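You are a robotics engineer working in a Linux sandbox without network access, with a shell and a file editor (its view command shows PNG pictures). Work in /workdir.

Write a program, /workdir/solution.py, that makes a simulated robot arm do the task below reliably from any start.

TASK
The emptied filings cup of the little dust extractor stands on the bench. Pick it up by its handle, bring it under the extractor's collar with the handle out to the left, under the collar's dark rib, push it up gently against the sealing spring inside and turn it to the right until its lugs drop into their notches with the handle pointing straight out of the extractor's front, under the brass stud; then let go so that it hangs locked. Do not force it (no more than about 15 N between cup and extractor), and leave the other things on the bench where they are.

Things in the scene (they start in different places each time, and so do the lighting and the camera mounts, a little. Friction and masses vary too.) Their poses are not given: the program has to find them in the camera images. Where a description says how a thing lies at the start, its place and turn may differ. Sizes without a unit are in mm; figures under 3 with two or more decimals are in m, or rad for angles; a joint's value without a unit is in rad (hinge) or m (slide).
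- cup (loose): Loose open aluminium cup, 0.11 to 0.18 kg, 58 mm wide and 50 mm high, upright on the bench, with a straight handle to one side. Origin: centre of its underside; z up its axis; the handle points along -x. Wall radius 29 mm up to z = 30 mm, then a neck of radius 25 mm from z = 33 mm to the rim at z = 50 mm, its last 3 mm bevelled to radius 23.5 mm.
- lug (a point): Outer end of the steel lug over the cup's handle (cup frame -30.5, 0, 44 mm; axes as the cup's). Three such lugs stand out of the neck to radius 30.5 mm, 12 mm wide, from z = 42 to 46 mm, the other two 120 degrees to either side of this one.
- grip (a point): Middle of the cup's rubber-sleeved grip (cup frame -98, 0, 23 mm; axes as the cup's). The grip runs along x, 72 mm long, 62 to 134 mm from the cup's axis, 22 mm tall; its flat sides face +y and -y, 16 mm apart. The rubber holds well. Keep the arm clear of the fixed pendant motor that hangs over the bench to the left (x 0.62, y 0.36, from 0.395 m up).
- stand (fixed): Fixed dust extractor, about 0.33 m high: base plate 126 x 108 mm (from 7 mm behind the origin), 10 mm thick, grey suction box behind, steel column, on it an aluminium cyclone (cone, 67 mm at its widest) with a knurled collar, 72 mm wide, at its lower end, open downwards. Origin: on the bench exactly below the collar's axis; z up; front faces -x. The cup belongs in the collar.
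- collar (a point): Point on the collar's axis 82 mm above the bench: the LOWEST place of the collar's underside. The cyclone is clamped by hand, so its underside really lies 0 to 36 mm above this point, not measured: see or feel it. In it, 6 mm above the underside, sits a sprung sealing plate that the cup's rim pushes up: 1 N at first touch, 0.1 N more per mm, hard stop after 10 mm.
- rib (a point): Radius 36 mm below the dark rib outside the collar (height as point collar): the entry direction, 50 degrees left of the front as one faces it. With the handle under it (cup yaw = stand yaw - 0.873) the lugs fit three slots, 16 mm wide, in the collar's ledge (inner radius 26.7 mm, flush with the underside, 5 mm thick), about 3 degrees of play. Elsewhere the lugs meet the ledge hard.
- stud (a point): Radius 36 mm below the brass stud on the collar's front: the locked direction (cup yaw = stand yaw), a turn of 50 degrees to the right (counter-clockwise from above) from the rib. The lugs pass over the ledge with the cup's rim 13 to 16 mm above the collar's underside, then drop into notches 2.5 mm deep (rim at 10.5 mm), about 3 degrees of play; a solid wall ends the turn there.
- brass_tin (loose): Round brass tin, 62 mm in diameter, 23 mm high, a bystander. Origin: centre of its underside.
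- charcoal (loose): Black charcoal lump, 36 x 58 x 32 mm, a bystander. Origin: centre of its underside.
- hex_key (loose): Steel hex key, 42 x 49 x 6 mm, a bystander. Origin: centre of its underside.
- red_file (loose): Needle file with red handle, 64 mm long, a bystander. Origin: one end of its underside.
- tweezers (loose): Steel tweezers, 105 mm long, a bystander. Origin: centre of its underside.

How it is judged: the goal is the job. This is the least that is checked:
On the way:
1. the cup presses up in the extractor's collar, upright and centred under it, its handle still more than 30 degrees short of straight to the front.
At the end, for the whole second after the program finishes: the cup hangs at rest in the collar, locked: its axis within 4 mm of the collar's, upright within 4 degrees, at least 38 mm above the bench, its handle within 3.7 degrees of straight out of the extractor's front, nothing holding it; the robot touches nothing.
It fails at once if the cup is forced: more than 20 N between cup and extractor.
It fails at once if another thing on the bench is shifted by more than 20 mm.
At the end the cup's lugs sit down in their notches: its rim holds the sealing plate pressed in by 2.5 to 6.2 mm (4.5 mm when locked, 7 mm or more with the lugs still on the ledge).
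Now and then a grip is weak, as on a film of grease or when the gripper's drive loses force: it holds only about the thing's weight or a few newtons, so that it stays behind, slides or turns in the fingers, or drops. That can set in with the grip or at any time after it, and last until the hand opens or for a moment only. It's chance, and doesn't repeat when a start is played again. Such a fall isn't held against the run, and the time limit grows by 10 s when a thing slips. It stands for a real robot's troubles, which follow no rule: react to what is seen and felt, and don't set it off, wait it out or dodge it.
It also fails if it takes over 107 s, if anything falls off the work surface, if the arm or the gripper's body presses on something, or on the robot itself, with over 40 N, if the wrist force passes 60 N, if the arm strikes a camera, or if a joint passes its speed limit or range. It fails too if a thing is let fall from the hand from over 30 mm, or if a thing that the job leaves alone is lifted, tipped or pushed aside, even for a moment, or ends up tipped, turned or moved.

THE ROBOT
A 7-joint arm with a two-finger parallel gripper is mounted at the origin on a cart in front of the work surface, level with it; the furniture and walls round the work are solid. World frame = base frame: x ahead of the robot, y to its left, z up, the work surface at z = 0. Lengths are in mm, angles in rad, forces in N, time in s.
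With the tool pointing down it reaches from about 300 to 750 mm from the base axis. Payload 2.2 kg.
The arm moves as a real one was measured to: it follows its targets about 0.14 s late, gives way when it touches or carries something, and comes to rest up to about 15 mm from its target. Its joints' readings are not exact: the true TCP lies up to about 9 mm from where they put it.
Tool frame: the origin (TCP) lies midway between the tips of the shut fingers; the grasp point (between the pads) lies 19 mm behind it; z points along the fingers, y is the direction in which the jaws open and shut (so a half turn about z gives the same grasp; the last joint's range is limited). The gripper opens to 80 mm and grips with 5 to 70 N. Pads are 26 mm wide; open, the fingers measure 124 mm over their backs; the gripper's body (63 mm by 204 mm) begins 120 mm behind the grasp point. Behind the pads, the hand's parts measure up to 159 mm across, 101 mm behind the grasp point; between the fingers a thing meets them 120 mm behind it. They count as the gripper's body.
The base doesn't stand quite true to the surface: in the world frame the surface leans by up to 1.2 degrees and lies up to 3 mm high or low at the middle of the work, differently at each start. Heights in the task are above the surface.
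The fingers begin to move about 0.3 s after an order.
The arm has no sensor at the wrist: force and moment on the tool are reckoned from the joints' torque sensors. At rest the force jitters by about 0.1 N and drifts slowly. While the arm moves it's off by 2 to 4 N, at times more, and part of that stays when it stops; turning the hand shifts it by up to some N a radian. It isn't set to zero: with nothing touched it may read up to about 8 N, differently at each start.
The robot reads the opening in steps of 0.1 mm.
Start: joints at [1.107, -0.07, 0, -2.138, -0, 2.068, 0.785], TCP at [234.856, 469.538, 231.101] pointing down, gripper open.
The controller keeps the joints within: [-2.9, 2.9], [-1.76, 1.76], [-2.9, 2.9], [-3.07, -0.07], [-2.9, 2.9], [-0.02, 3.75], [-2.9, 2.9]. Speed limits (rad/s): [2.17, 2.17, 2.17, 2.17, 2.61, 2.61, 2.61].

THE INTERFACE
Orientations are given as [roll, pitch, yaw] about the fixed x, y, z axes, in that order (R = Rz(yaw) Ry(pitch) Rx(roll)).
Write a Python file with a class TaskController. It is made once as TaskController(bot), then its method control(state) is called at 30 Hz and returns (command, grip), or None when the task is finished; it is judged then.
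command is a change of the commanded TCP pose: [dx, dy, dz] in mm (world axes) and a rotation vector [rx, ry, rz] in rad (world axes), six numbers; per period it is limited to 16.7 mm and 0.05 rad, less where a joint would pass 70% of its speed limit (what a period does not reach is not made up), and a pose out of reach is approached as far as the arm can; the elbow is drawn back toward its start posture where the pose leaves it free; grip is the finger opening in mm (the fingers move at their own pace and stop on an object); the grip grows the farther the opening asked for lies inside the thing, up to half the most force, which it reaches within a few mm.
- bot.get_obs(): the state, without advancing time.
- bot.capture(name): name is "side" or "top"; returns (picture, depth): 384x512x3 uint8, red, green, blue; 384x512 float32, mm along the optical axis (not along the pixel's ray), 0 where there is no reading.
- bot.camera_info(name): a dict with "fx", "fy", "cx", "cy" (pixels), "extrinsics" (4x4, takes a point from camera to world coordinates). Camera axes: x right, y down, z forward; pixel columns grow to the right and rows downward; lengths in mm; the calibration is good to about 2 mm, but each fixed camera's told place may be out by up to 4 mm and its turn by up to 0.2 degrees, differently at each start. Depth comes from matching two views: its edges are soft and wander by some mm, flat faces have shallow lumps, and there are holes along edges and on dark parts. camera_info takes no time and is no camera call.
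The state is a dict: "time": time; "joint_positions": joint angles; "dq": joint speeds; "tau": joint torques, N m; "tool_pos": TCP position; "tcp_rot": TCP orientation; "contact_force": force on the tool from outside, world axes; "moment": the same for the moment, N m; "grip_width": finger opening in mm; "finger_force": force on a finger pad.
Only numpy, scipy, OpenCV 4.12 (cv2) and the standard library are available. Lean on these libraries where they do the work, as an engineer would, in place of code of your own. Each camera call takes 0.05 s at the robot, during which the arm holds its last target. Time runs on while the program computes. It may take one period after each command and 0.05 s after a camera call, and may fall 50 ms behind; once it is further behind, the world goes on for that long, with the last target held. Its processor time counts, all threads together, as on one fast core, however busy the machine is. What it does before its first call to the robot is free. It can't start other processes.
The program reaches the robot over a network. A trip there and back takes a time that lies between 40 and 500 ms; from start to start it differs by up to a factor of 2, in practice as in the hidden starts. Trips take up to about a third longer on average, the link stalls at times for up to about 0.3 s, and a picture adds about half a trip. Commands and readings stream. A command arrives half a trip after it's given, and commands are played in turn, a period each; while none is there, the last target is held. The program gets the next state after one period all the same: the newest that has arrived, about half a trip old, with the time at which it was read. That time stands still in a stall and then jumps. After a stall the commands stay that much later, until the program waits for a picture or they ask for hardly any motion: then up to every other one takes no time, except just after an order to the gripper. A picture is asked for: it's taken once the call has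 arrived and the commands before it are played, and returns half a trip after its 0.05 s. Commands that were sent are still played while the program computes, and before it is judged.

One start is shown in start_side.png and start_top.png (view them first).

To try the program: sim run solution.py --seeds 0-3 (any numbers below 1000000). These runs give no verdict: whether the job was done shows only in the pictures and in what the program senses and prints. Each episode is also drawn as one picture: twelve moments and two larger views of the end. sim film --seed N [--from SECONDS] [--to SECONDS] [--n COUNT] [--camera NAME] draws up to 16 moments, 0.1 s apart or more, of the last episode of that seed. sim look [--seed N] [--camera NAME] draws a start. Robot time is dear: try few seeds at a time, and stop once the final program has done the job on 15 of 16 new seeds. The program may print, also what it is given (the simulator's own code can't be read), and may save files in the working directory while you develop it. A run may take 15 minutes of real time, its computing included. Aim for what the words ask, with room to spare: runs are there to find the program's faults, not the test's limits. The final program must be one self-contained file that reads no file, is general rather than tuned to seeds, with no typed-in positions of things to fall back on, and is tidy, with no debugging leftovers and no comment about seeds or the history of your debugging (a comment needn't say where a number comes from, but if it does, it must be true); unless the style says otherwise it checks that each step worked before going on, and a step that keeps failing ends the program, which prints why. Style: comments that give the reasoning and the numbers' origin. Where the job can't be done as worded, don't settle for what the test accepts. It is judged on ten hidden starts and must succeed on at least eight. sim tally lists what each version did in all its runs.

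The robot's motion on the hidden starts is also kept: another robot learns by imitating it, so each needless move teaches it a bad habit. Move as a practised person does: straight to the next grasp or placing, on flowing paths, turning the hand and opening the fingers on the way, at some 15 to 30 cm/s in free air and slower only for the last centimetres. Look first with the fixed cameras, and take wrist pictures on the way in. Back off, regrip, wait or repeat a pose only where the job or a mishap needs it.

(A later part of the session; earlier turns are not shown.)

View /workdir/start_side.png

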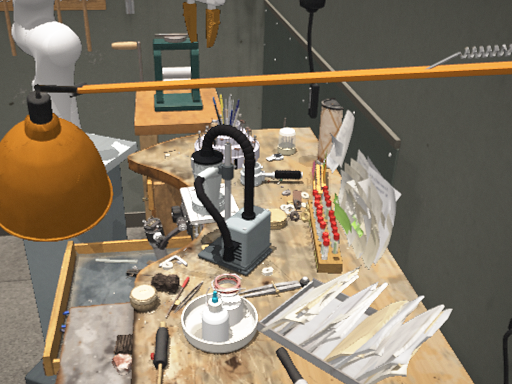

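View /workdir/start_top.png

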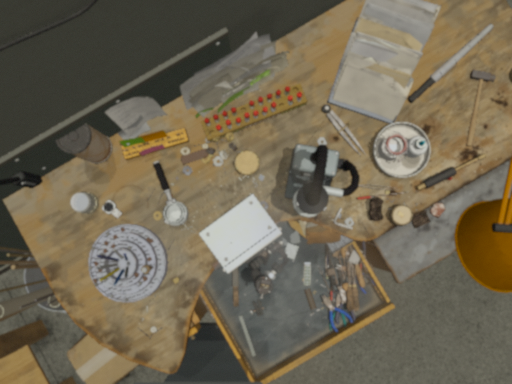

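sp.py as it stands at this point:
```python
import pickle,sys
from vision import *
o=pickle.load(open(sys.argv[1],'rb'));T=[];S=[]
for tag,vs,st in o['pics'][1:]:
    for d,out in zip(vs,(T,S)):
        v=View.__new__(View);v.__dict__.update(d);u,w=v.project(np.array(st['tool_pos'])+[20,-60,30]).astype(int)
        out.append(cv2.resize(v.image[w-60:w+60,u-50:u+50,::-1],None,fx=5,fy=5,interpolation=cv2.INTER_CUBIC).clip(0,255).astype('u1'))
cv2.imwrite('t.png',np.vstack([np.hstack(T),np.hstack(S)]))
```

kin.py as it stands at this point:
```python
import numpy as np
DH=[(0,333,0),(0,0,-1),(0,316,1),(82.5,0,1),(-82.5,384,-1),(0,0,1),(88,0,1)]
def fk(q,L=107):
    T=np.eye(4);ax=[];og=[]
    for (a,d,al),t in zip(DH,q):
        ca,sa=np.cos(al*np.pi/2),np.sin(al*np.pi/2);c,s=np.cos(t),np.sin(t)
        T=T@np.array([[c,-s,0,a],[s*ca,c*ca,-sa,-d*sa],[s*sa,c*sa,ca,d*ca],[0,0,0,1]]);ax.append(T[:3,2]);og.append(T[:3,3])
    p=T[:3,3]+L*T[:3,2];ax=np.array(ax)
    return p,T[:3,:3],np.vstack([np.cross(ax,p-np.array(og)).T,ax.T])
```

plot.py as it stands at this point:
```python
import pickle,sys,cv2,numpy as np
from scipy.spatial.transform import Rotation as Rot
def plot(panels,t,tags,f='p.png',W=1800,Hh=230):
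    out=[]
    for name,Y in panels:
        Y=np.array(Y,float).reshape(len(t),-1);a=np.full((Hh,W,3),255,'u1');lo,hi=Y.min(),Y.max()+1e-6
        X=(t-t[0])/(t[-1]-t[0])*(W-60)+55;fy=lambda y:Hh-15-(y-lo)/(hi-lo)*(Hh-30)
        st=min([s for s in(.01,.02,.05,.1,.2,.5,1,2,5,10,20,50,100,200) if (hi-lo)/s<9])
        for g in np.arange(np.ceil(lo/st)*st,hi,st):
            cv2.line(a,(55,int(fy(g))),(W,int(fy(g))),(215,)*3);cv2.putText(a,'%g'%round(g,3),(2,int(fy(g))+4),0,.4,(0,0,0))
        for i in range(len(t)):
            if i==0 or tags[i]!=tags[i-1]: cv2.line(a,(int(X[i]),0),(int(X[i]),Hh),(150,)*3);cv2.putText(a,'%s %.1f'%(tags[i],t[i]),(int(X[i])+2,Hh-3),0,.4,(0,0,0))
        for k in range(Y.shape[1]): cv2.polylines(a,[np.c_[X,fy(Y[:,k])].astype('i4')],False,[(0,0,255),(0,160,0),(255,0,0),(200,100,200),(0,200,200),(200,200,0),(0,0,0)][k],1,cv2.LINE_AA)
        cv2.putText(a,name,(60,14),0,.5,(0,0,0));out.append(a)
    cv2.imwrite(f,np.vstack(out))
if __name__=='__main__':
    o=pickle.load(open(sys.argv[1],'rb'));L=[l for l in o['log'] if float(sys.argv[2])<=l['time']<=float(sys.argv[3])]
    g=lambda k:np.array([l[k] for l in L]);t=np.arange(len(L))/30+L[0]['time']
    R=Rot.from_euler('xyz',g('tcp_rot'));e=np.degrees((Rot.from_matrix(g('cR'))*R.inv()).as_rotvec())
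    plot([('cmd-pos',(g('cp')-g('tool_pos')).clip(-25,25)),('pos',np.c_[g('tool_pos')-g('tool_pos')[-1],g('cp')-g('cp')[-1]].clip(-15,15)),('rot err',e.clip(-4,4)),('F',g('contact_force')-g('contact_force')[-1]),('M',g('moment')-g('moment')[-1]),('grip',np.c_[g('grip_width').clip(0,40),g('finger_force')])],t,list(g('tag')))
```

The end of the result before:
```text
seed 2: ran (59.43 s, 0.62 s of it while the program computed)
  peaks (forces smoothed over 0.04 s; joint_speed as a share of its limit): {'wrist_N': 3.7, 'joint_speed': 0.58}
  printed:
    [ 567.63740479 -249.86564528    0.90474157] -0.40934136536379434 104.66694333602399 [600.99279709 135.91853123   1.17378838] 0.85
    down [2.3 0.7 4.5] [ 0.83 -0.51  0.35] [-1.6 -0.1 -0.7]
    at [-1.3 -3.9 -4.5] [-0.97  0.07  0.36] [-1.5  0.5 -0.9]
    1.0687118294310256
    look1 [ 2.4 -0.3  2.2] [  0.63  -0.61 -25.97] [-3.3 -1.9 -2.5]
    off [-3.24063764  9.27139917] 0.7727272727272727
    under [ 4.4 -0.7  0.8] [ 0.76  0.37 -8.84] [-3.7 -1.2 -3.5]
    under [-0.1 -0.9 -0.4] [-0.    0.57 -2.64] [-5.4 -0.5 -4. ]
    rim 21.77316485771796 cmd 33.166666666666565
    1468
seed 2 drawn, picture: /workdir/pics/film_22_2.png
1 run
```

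```bash
cd /workdir; sed -i "s/('rot err',e.clip(-4,4))/('rot err',(e-[0,0,np.median(e[:,2])]).clip(-4,4))/; s/g('cp')-g('cp')\[-1\]\].clip(-15,15)/g('cp')-g('tool_pos')[-1]].clip(-30,30)/" plot.py; python3 plot.py exp_1468.pkl 33 55; python3 sp.py exp_1468.pkl
```

View /workdir/p.png

View /workdir/t.png

View /workdir/pics/film_22_2.png

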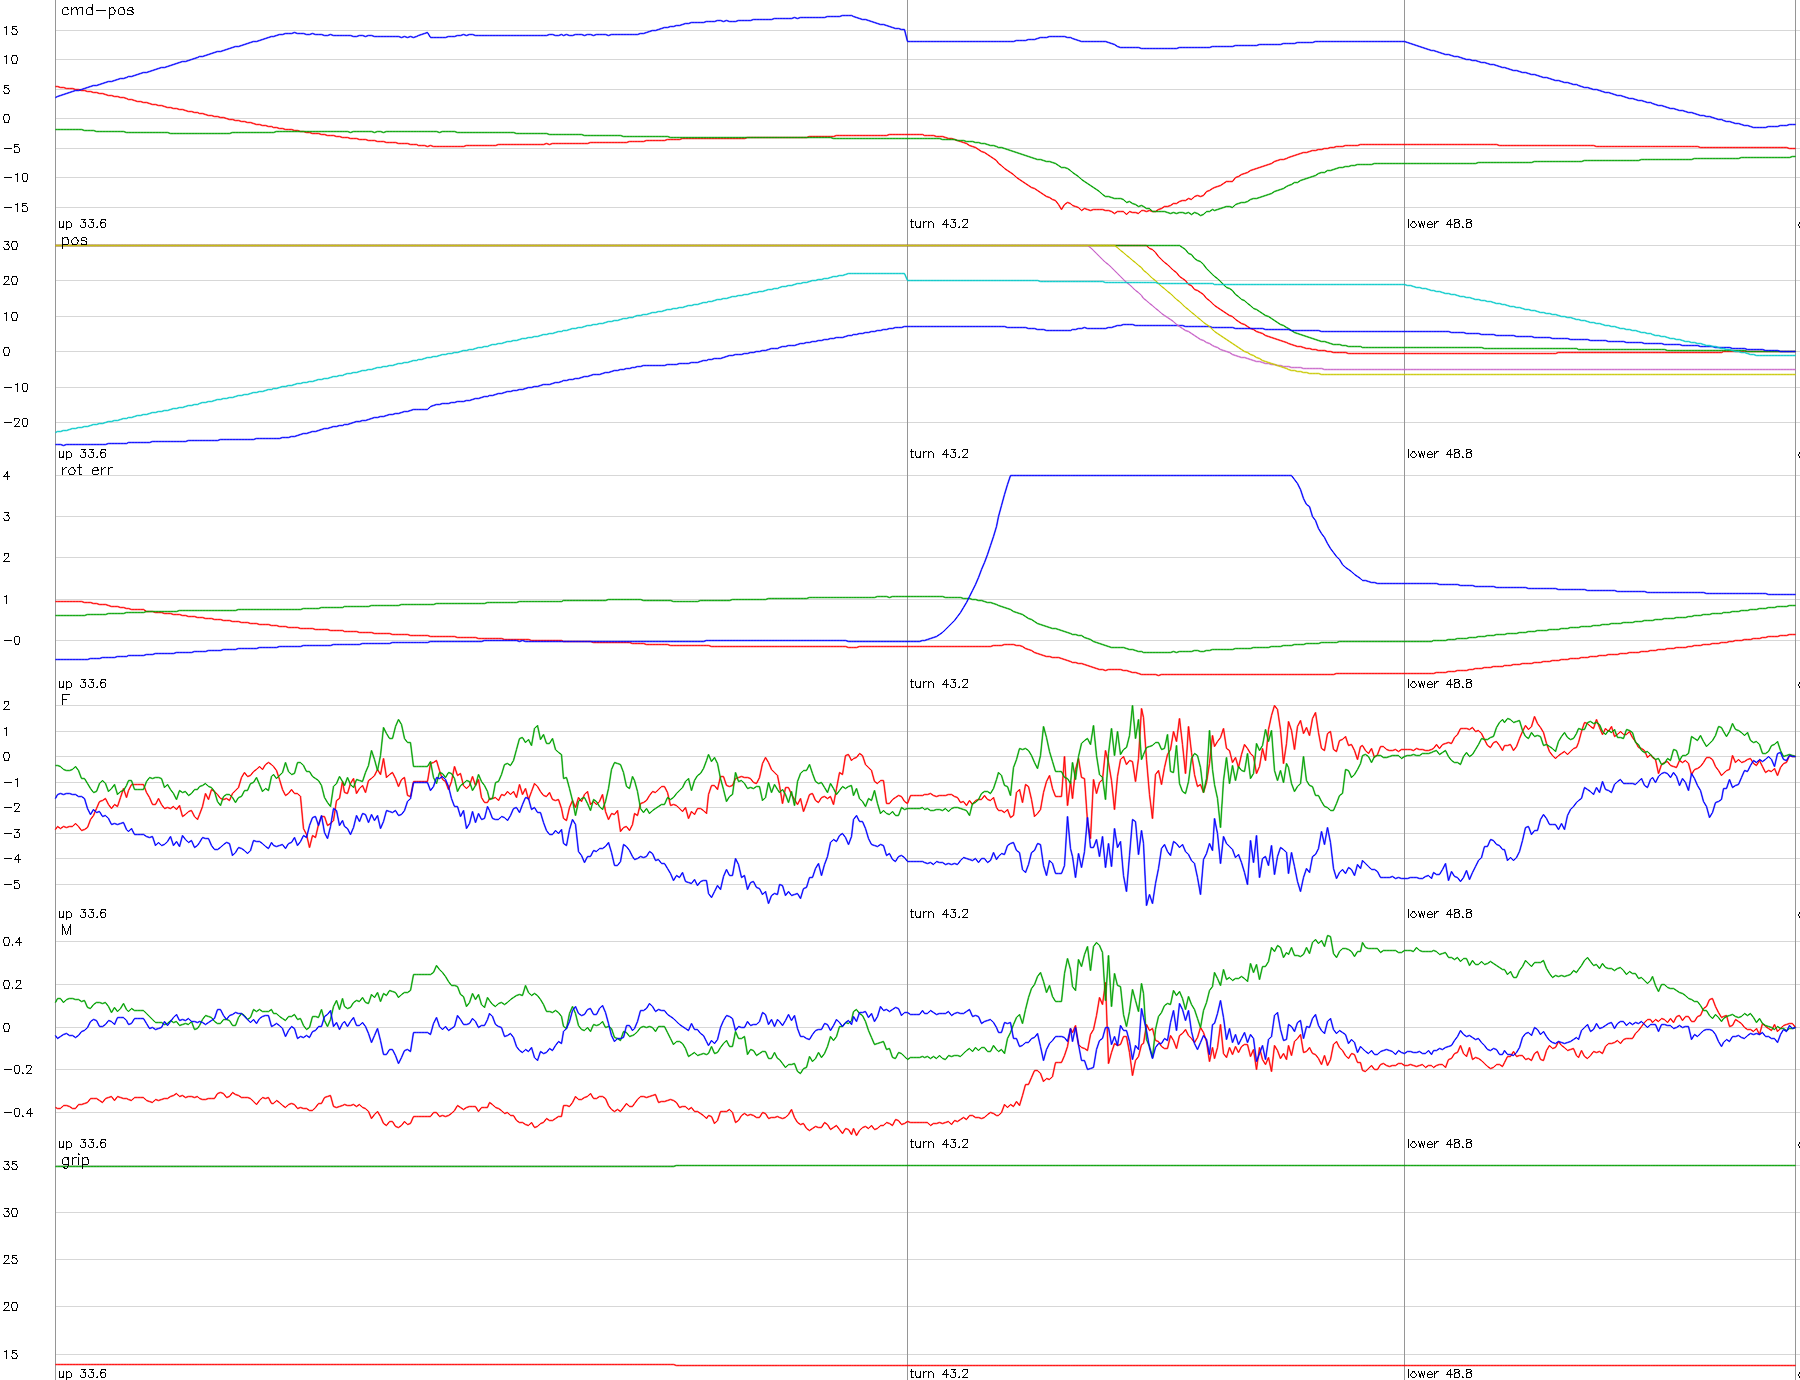

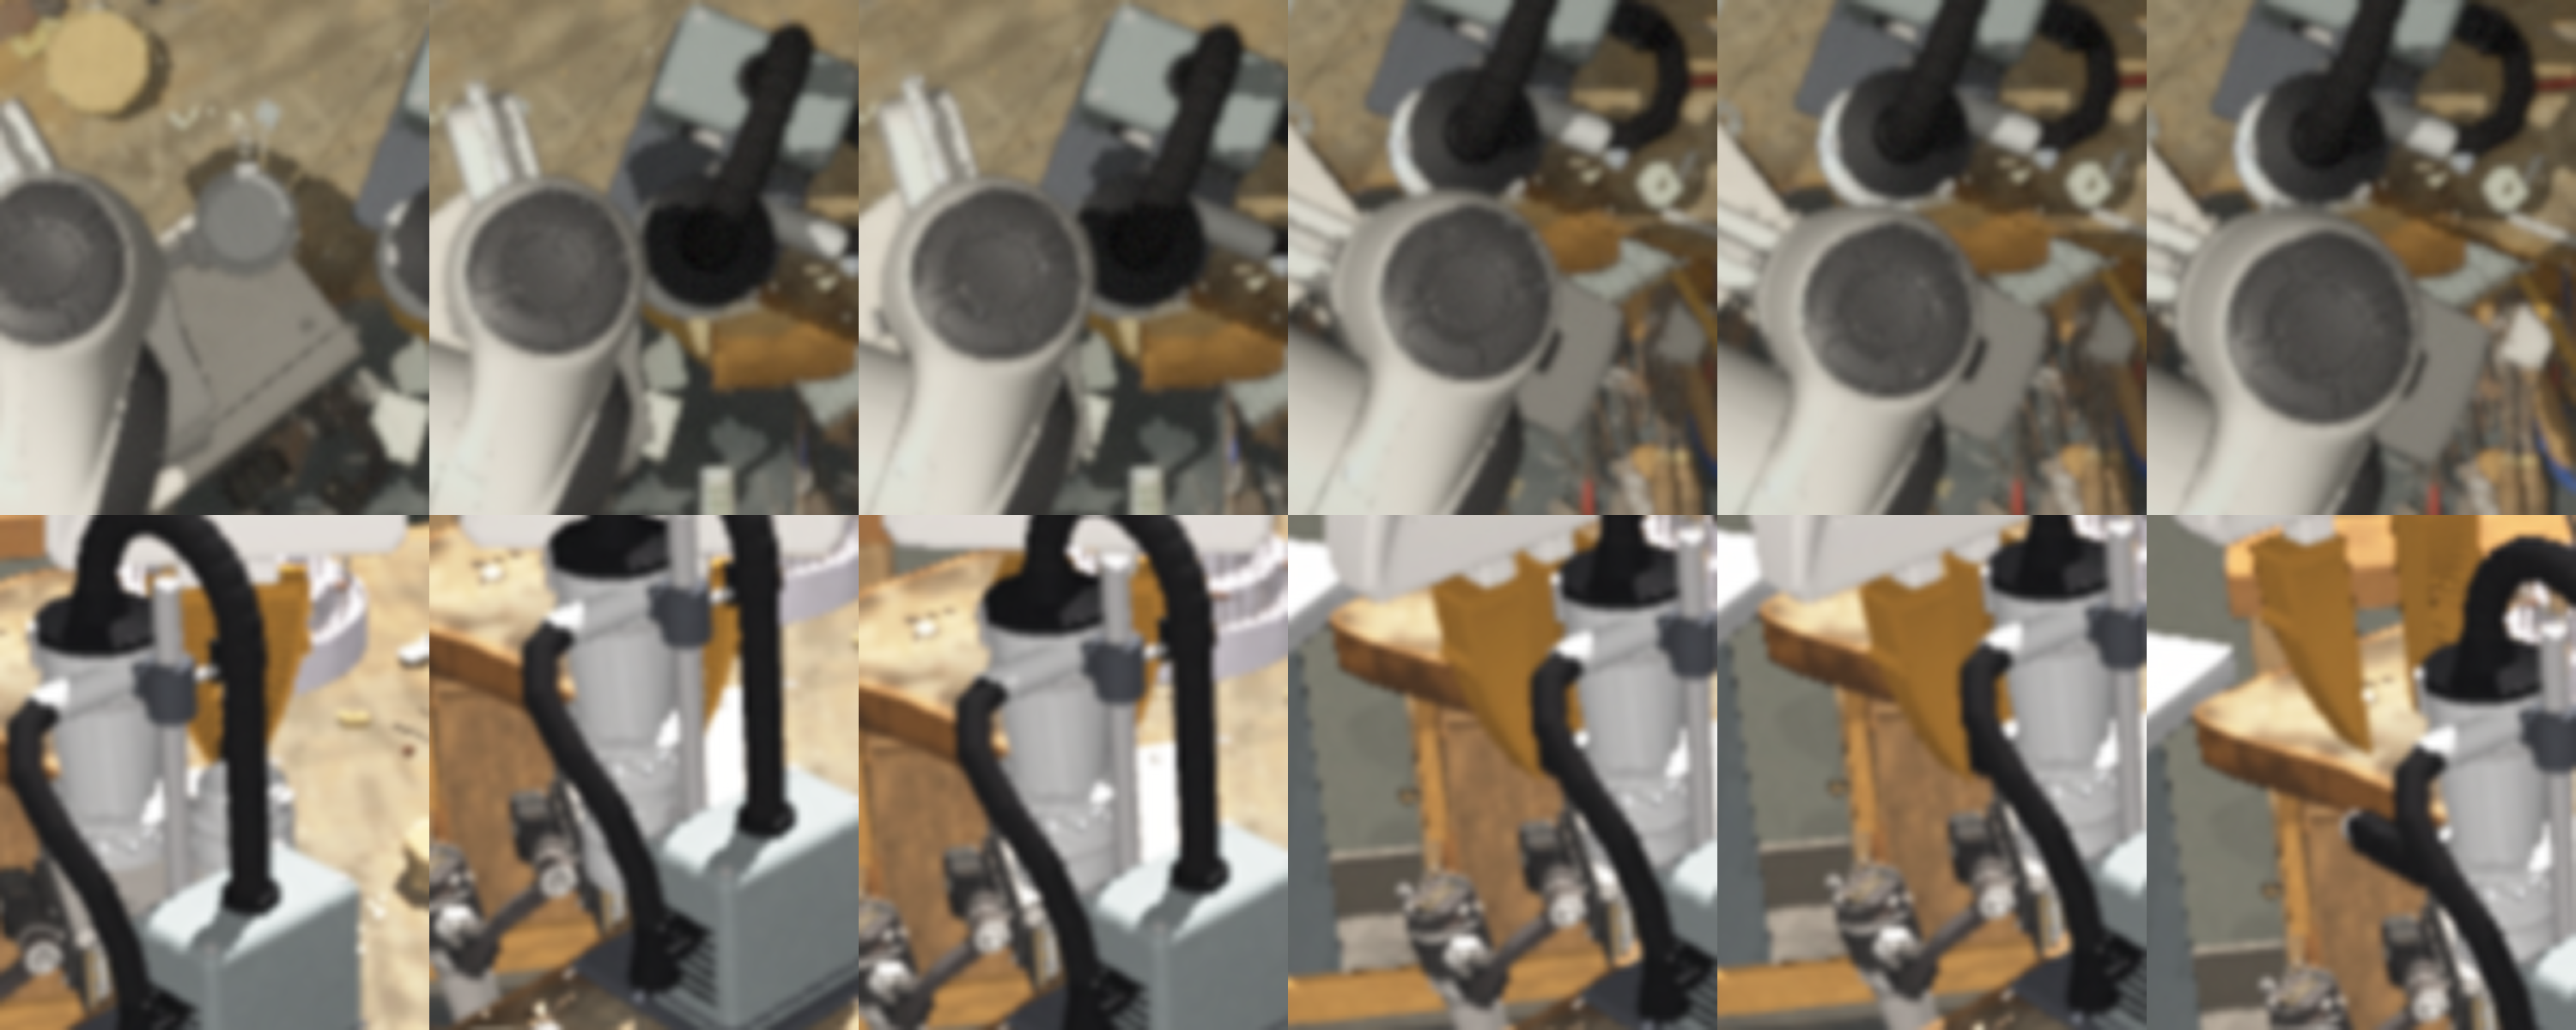

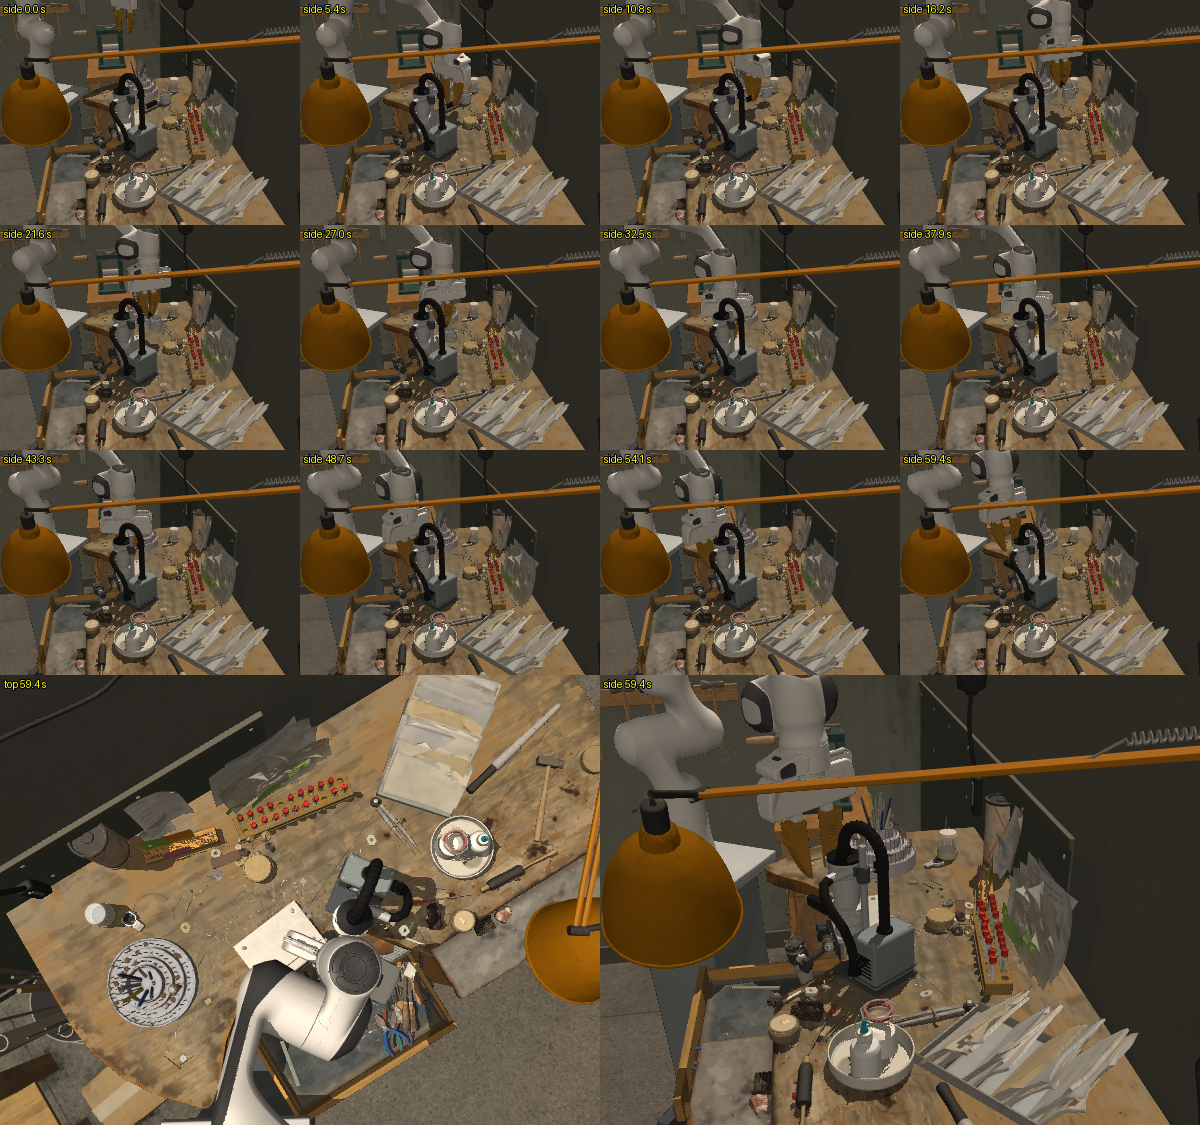

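```bash
cd /workdir; cat > id2.py <<'E'
import os;os.environ['OPENBLAS_NUM_THREADS']='1'
from plot import *;from kin import *
from scipy.optimize import least_squares
np.set_printoptions(suppress=True,precision=2,linewidth=160)
Q0=np.array([1.107,-0.07,0,-2.138,0,2.068,0.785]);S=np.array([1e-3]*3+[1]*3)
def prep(f,k,tmax):
    L=pickle.load(open(f,'rb'))['log'];L=[l for l in L if l['time']<tmax];g=lambda k:np.array([l[k] for l in L])
    q=g('joint_positions');qd=Q0.copy();QD=[];p,R,_=fk(qd,312.3);R=R@Rot.from_rotvec([0,0,-np.pi/4]).as_matrix()
    pp=L[0]['tool_pos'];pR=Rot.from_euler('xyz',L[0]['tcp_rot']).as_matrix()
    for l in L:
        w=Rot.from_matrix(l['cR']@pR.T).as_rotvec();w*=min(1,.05/(np.linalg.norm(w)+1e-12));p=p+l['cp']-pp;R=Rot.from_rotvec(w).as_matrix()@R;pp,pR=l['cp'],l['cR']
        for it in range(3):
            a,r,J=fk(qd,312.3);J=J*S[:,None];r=r@Rot.from_rotvec([0,0,-np.pi/4]).as_matrix();Jp=np.linalg.pinv(J)
            qd=qd+Jp@(np.r_[p-a,Rot.from_matrix(R@r.T).as_rotvec()]*S)+(it==0)*k*(np.eye(7)-Jp@J)@(Q0-qd)
        QD.append(qd)
    t=g('time');dq=np.gradient(q,axis=0)/np.maximum(np.gradient(t),.01)[:,None]
    return dict(q=q,qd=np.array(QD),dq=dq,t=t,tag=g('tag'),Jt=np.array([fk(x,312.3)[2]*S[:,None] for x in q]),held=g('finger_force')>10)
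if __name__=='__main__':
  for k in(.01,.03,.1,.3):
    d=prep('exp_1468.pkl',k,40);e=d['qd']-d['q'];print(k,e[[200,400,600,800,1000]][:,[0,2]].T*1e3,d['q'][[200,400,600,800,1000],2])
  d=prep('exp_1468.pkl',.03,40);t=np.arange(len(d['t']))/30
  plot([('j%d'%(j+1),np.c_[((np.roll(d['qd'],11,0)-d['q'])[:,j]*1e3).clip(-60,60),(d['dq'][:,j]*300).clip(-15,15)]) for j in range(7)],t,list(d['tag']),Hh=200)
E
python3 id2.py
```

View /workdir/p.png

```text
0.01 [[ 198.14  396.36  520.86  514.63  639.79]
 [-198.29 -422.34 -535.65 -518.02 -658.56]] [-0.09 -0.11 -0.04 -0.06 -0.03]
0.03 [[ 111.19  397.35  522.3   521.93  637.71]
 [-113.12 -423.4  -537.13 -525.37 -656.39]] [-0.09 -0.11 -0.04 -0.06 -0.03]
0.1 [[  91.49  397.22  527.19  526.8   637.62]
 [ -93.87 -423.26 -542.15 -530.27 -656.3 ]] [-0.09 -0.11 -0.04 -0.06 -0.03]
0.3 [[  89.34  397.05  528.8   527.26  637.68]
 [ -91.76 -423.08 -543.81 -530.73 -656.36]] [-0.09 -0.11 -0.04 -0.06 -0.03]
```

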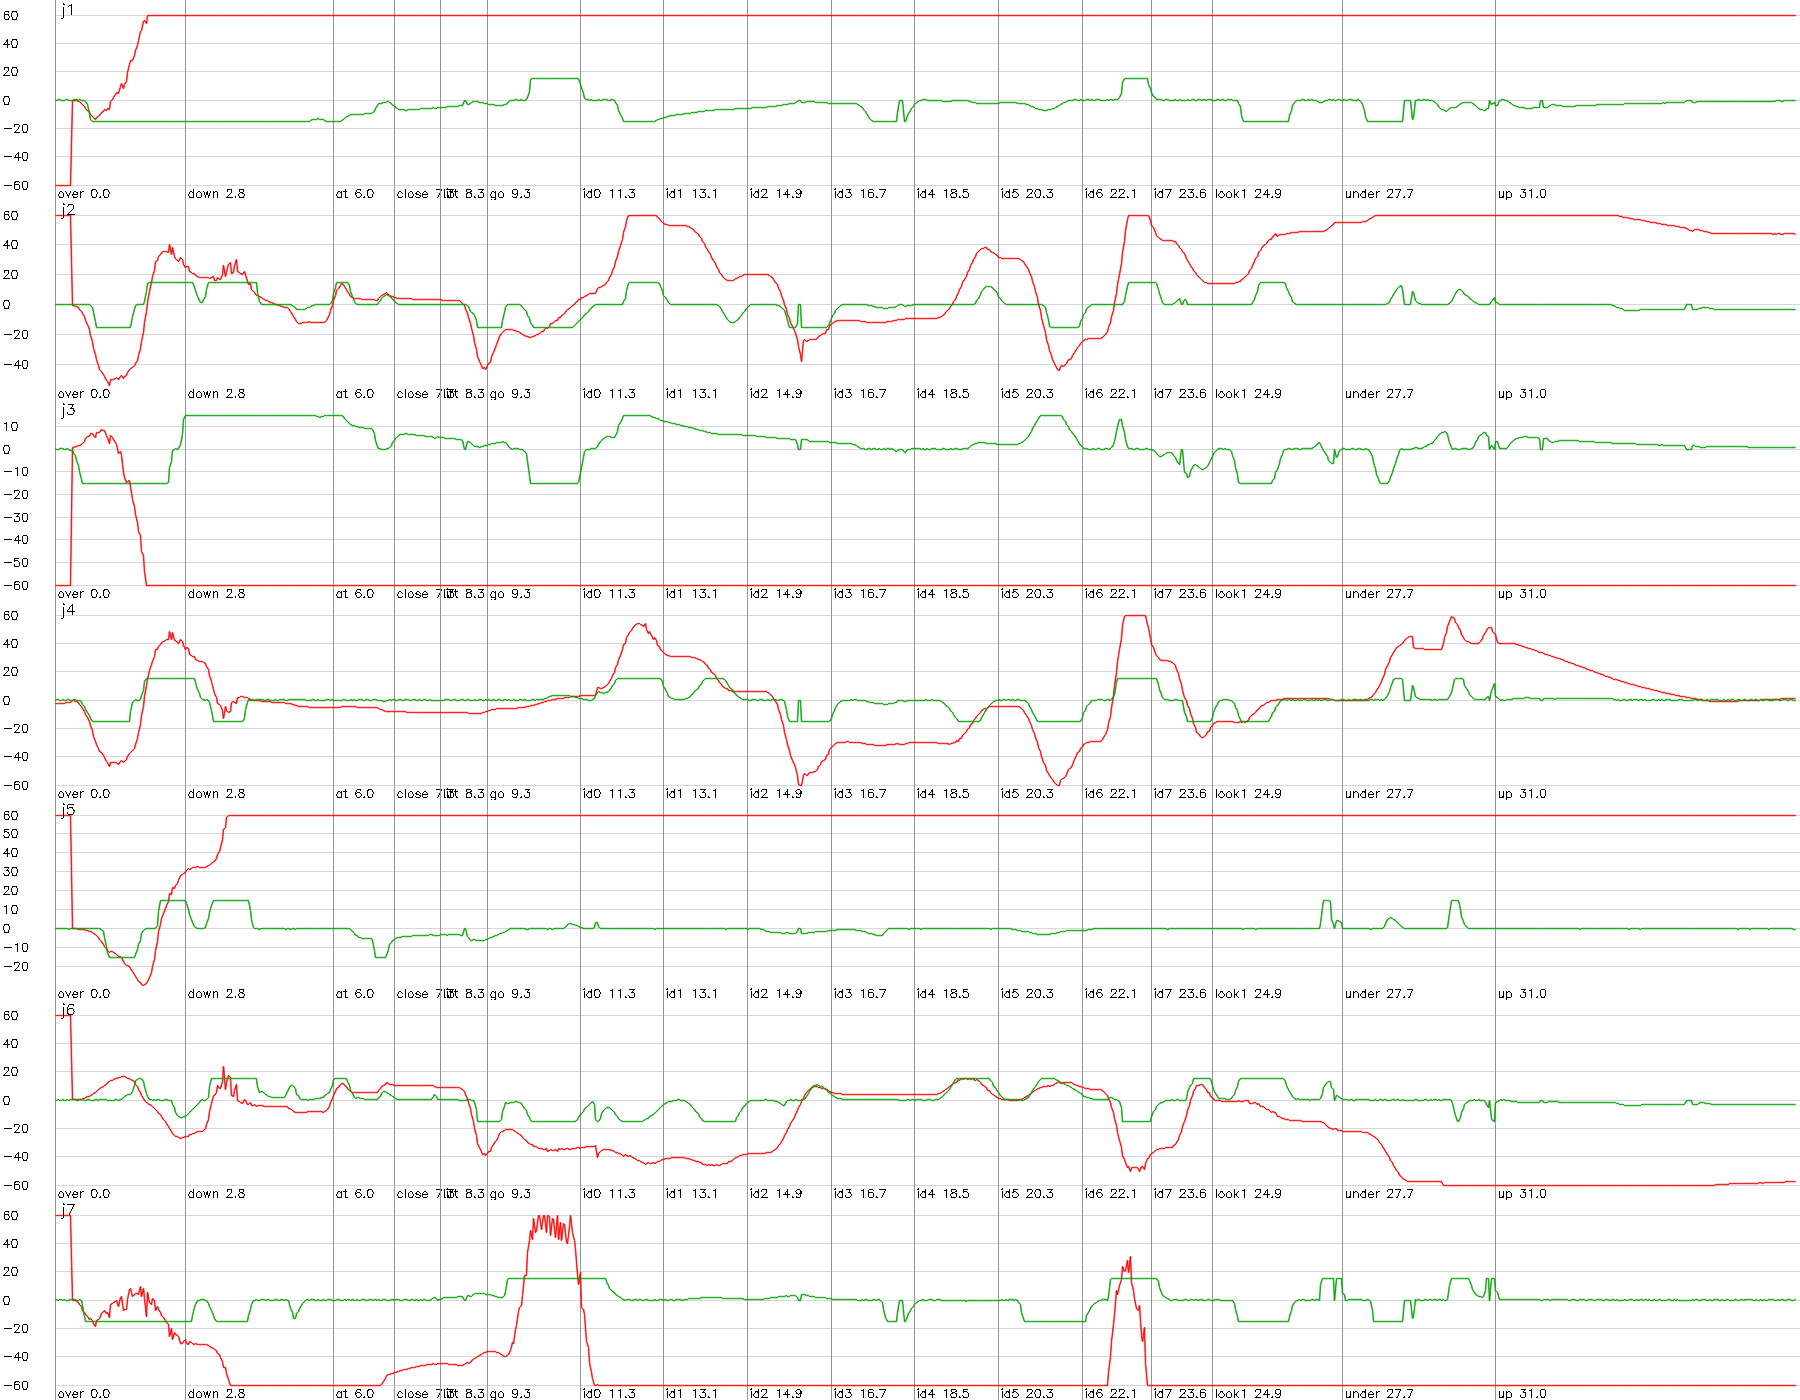

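```bash
cd /workdir; sed -i 's/@(Q0-qd)/@((Q0-qd)*[0,0,1,0,0,0,0])/' id2.py; cat > id3.py <<'E'
from id2 import *
for k in(.005,.01,.02,.03,.05,.1):
    d=prep('exp_1468.pkl',k,40);e=d['qd']-d['q'];print(k,e[[150,200,250,400,600,800,1000],2]*1e3)
print(d['q'][[150,200,250,400,600,800,1000],2])
E
python3 id3.py
```

```text
0.005 [-220.85 -261.41 -263.61 -374.77 -296.58 -183.69 -212.08]
0.01 [-133.78 -161.68 -152.47 -177.75  -93.    -38.38  -69.9 ]
0.02 [ -9.87 -38.29 -31.36 -18.28   6.69   5.77  -8.64]
0.03 [66.31 23.73 19.67 39.05 25.6  14.02 12.69]
0.05 [140.72  69.61  50.32  82.72  33.94  25.42  27.94]
0.1 [180.17  83.    58.17 107.66  37.69  43.8   33.6 ]
[-0.18 -0.09 -0.06 -0.11 -0.04 -0.06 -0.03]
```

```bash
cd /workdir; cat > id4.py <<'E'
from id2 import *
import json
def sim(d,P,k=None):
    B=len(P);Kq=np.exp(P[:,:7]);kt,kr=np.exp(P[:,7]),np.exp(P[:,8]);f=np.exp(P[:,9:16]);Dq=np.array([4,6,5,5,3,2,1.])*np.exp(P[:,16:17]);dt_,dr=37*np.exp(P[:,17]),2*np.exp(P[:,18]);back=P[:,19]*.2;bias=P[:,20:27];W=P[:,27];dl=P[:,28]*3;kk=P[:,29]
    q=np.tile(d['q'][0],(B,1));out=[];v=np.zeros((B,7));I=np.eye(7);n=len(d['q'])
    for i in range(n):
        J=np.tile(d['Jt'][i],(B,1,1));J[:,:3]+=back[:,None,None]*np.cross(d['Jt'][i][3:].T,[0,0,1]).T
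        A=J[:,:3].transpose(0,2,1)@J[:,:3];C=d['Jt'][i][3:].T@d['Jt'][i][3:]
        K=Kq[:,:,None]*I+kt[:,None,None]*A+kr[:,None,None]*C;D=Dq[:,:,None]*I+dt_[:,None,None]*A+dr[:,None,None]*C+K/30
        x=np.clip(i-dl,0,n-1.001);a=x.astype(int);fr=(x-a)[:,None];qd=d['qd'][a]*(1-fr)+d['qd'][a+1]*fr+kk[:,None]*(d['qd2'][a]-d['qd'][a])
        r=(K@(qd-q)[:,:,None])[:,:,0]+bias
        if d['held'][i]: r=r-W[:,None]*(d['Jt'][i][2]+np.cross(d['Jt'][i][3:].T,d['arm'][i])[:,2])
        for it in range(8):
            for j in range(7):
                u=r[:,j]-(D[:,j]*v).sum(1)+D[:,j,j]*v[:,j];v[:,j]=(u-np.clip(u,-f[:,j],f[:,j]))/D[:,j,j]
        q=q+v/30;out.append(q)
    return np.array(out).transpose(1,0,2)
def load(f,tmax,sg):
    d=prep(f,.02,tmax);d['qd2']=prep(f,.03,tmax)['qd'];d['arm']=np.array([sg*.065*(fk(x)[1]@[.7071,-.7071,0]) for x in d['q']])
    sp=np.linalg.norm(np.einsum('nij,nj->ni',d['Jt'],np.gradient(d['qd'],axis=0)*30)*[1,1,1,.15,.15,.15],axis=1);sp=np.maximum(sp,np.roll(sp,9));d['w']=1/np.hypot(1,sp/.03);return d
p0=np.r_[np.log([40,30,50,25,35,25,10,400,15]),np.log([.5,1,.5,1,.5,.5,.3]),0,0,0,1,np.zeros(7),1.5,2,.3]
sd=np.r_[[.3]*7,1,1,[1]*7,1,1,1,1,[.3]*7,.15,2,.5]
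def fitit(d,p):
    def F(P):
        e=sim(d,P)-d['q'];x=np.einsum('nij,bnj->bni',d['Jt'],e)*[1e3,1e3,1e3,150,150,150]
        return np.c_[(np.concatenate([x,e*60],2)*d['w'][:,None]).reshape(len(P),-1)*.1,(P-p0)/sd],x
    def jac(p):
        r=F(np.vstack([p,p+np.eye(len(p))*.01]))[0];return ((r[1:]-r[0])/.01).T
    s=least_squares(lambda p:F(p[None])[0][0],p,jac,max_nfev=25,x_scale=sd);return s.x,F(s.x[None])[1][0]
if __name__=='__main__':
    d=load(sys.argv[1],float(sys.argv[2]),float(sys.argv[3]));p,x=fitit(d,p0)
    print('Kq',np.exp(p[:7]),'Kx',np.exp(p[7:9]),'f',np.exp(p[9:16]),'D',np.exp(p[16:19]),'back',p[19]*200,'bias',p[20:27],'W,dl,k',p[27:]*[1,3,1]);print(np.sqrt(((x*d['w'][:,None])**2).mean(0)))
    np.save(sys.argv[1]+'.npy',p);t=np.arange(len(x))/30;e=np.einsum('nij,nj->ni',d['Jt'],d['qd']-d['q'])*1e3
    plot([('model err',x[:,:3].clip(-6,6)),('rot',(x[:,3:]/150*57.3).clip(-1,1)),('raw',e[:,:3].clip(-15,15))],t,list(d['tag']),f=sys.argv[1]+'.png',Hh=300)
E
python3 id4.py exp_1468.pkl 39.5 1 > a.txt & python3 id4.py exp_1320.pkl 45 1 > b.txt; wait; cat a.txt b.txt
```

View /workdir/exp_1468.pkl.png

```text
Kq [39.64 23.56 50.44 20.56 35.17 27.75 10.43] Kx [301.4   8.4] f [0.95 1.02 0.45 0.82 0.71 0.39 0.3 ] D [0.86 0.28 0.68] back 226.16952635100404 bias [ 0.03  0.78  0.18 -0.1  -0.06  0.08 -0.02] W,dl,k [1.46 9.98 0.78]
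[0.61 0.79 1.33 0.23 0.16 1.01]
Kq [38.16 22.92 41.56 21.65 35.81 28.56 10.46] Kx [329.44  15.59] f [0.89 0.92 0.39 0.85 0.84 0.33 0.39] D [0.77 0.43 0.78] back 121.26481013517467 bias [ 0.02  0.71  0.11 -0.19 -0.13  0.08  0.01] W,dl,k [1.5  6.97 0.37]
[0.5  0.74 1.14 0.43 0.17 0.25]
```

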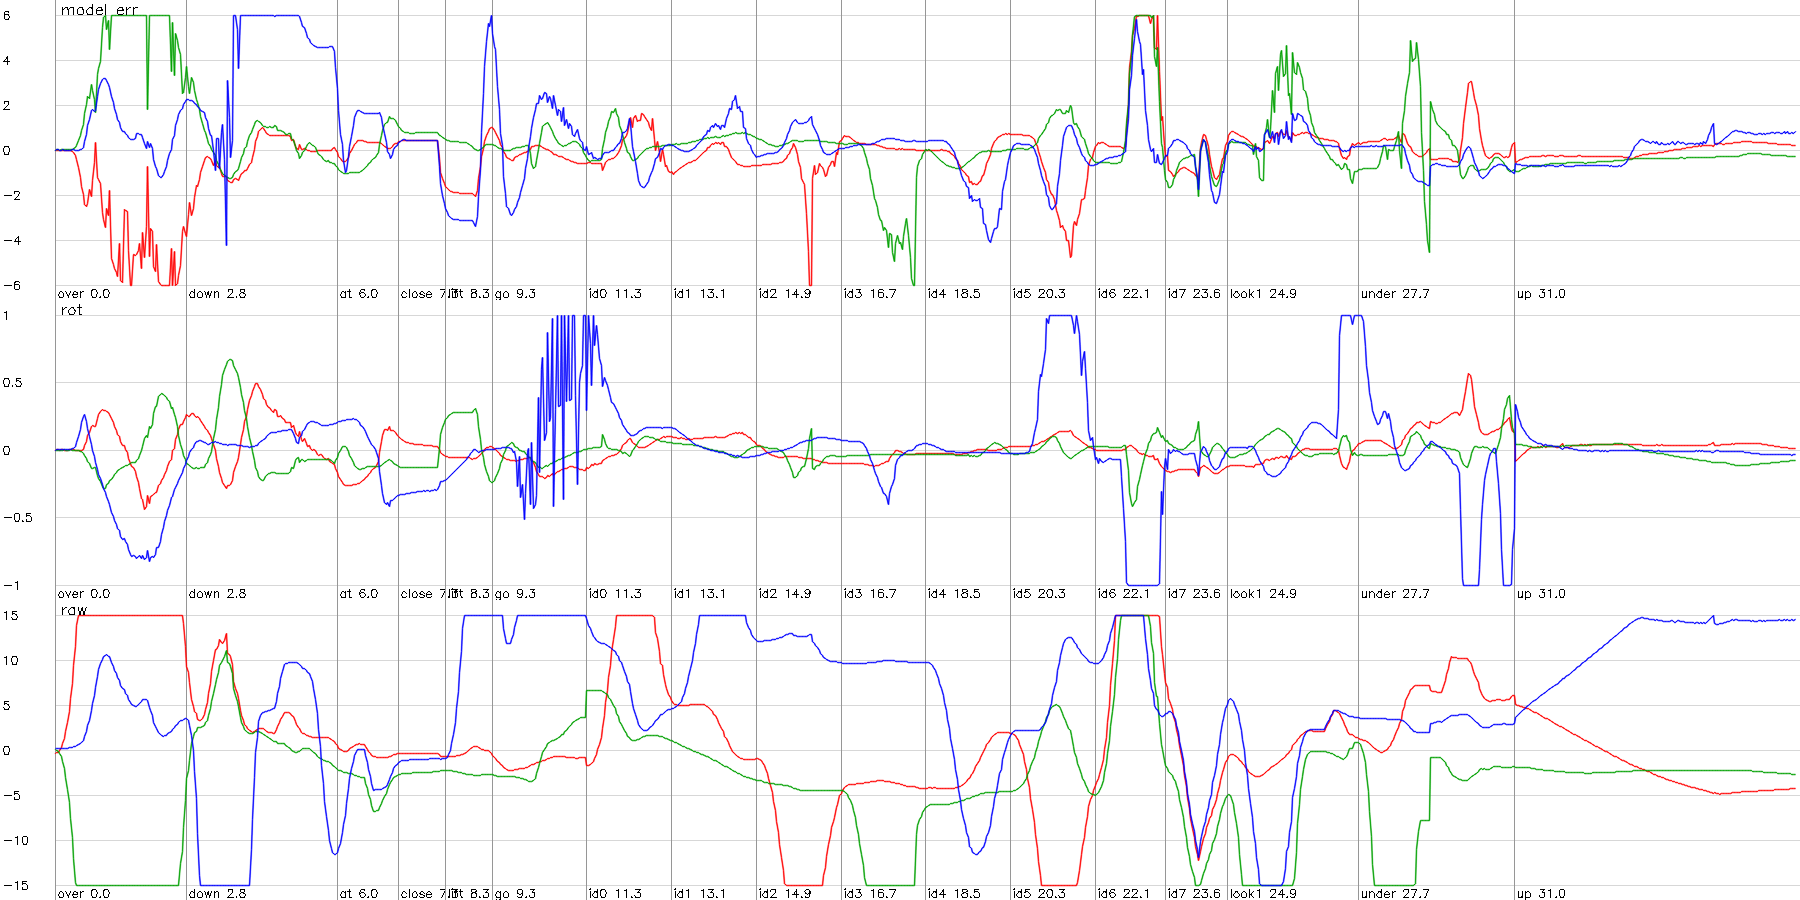

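```bash
cd /workdir; python3 - <<'E'
s=open('id4.py').read()
s=s.replace("r=(K@(qd-q)[:,:,None])[:,:,0]+bias","M=30*(np.exp(P[:,30])[:,None,None]*3*(d['Jw'][i].T@d['Jw'][i])+np.exp(P[:,31])[:,None,None]*np.diag([.5,.5,.4,.4,.15,.15,.1]));D=D+M\n        r=(K@(qd-q)[:,:,None]+M@v[:,:,None])[:,:,0]+bias")
s=s.replace("1.5,2,.3]","1.5,2,.3,0,0]").replace(".15,2,.5]",".15,2,.5,1,1]").replace("1,1,1,1,[.3]*7","1,1,1,.01,[.3]*7")
s=s.replace("    sp=np.linalg","    d['Jw']=np.array([fk(x)[2][:3]*1e-3 for x in d['q']]);d['held']=np.roll(d['held'],25)&d['held']\n    sp=np.linalg").replace("sp/.03","sp/.05")
open('id4.py','w').write(s)
E
sed -i "s/'W,dl,k',p\[27:\]\*\[1,3,1\]/'W,dl,k',p[27:30]*[1,3,1],'M',np.exp(p[30:])/" id4.py
python3 id4.py exp_1468.pkl 39.5 1 > a.txt & python3 id4.py exp_1320.pkl 45 1 > b.txt; wait; cat a.txt b.txt
```

View /workdir/exp_1320.pkl.png

```text
Kq [42.24 28.83 51.91 19.1  35.08 22.51  8.75] Kx [261.92   8.66] f [1.26 1.09 0.57 0.83 0.71 0.32 0.29] D [1.12 0.61 0.94] back 200.0259947633258 bias [-0.09  0.66  0.12  0.06 -0.04  0.09 -0.01] W,dl,k [1.5  8.18 0.81] M [1.05 1.78]
[0.67 0.9  0.76 0.23 0.17 1.05]
Kq [39.75 24.34 40.21 23.58 36.2  23.27 10.69] Kx [280.21  19.37] f [0.98 1.03 0.57 0.83 0.84 0.34 0.47] D [0.72 0.58 1.17] back 199.85250695646434 bias [ 0.06  0.63  0.25 -0.08 -0.13  0.07 -0.  ] W,dl,k [1.49 6.21 0.36] M [1.35 0.61]
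[0.45 0.84 0.62 0.43 0.16 0.27]
```

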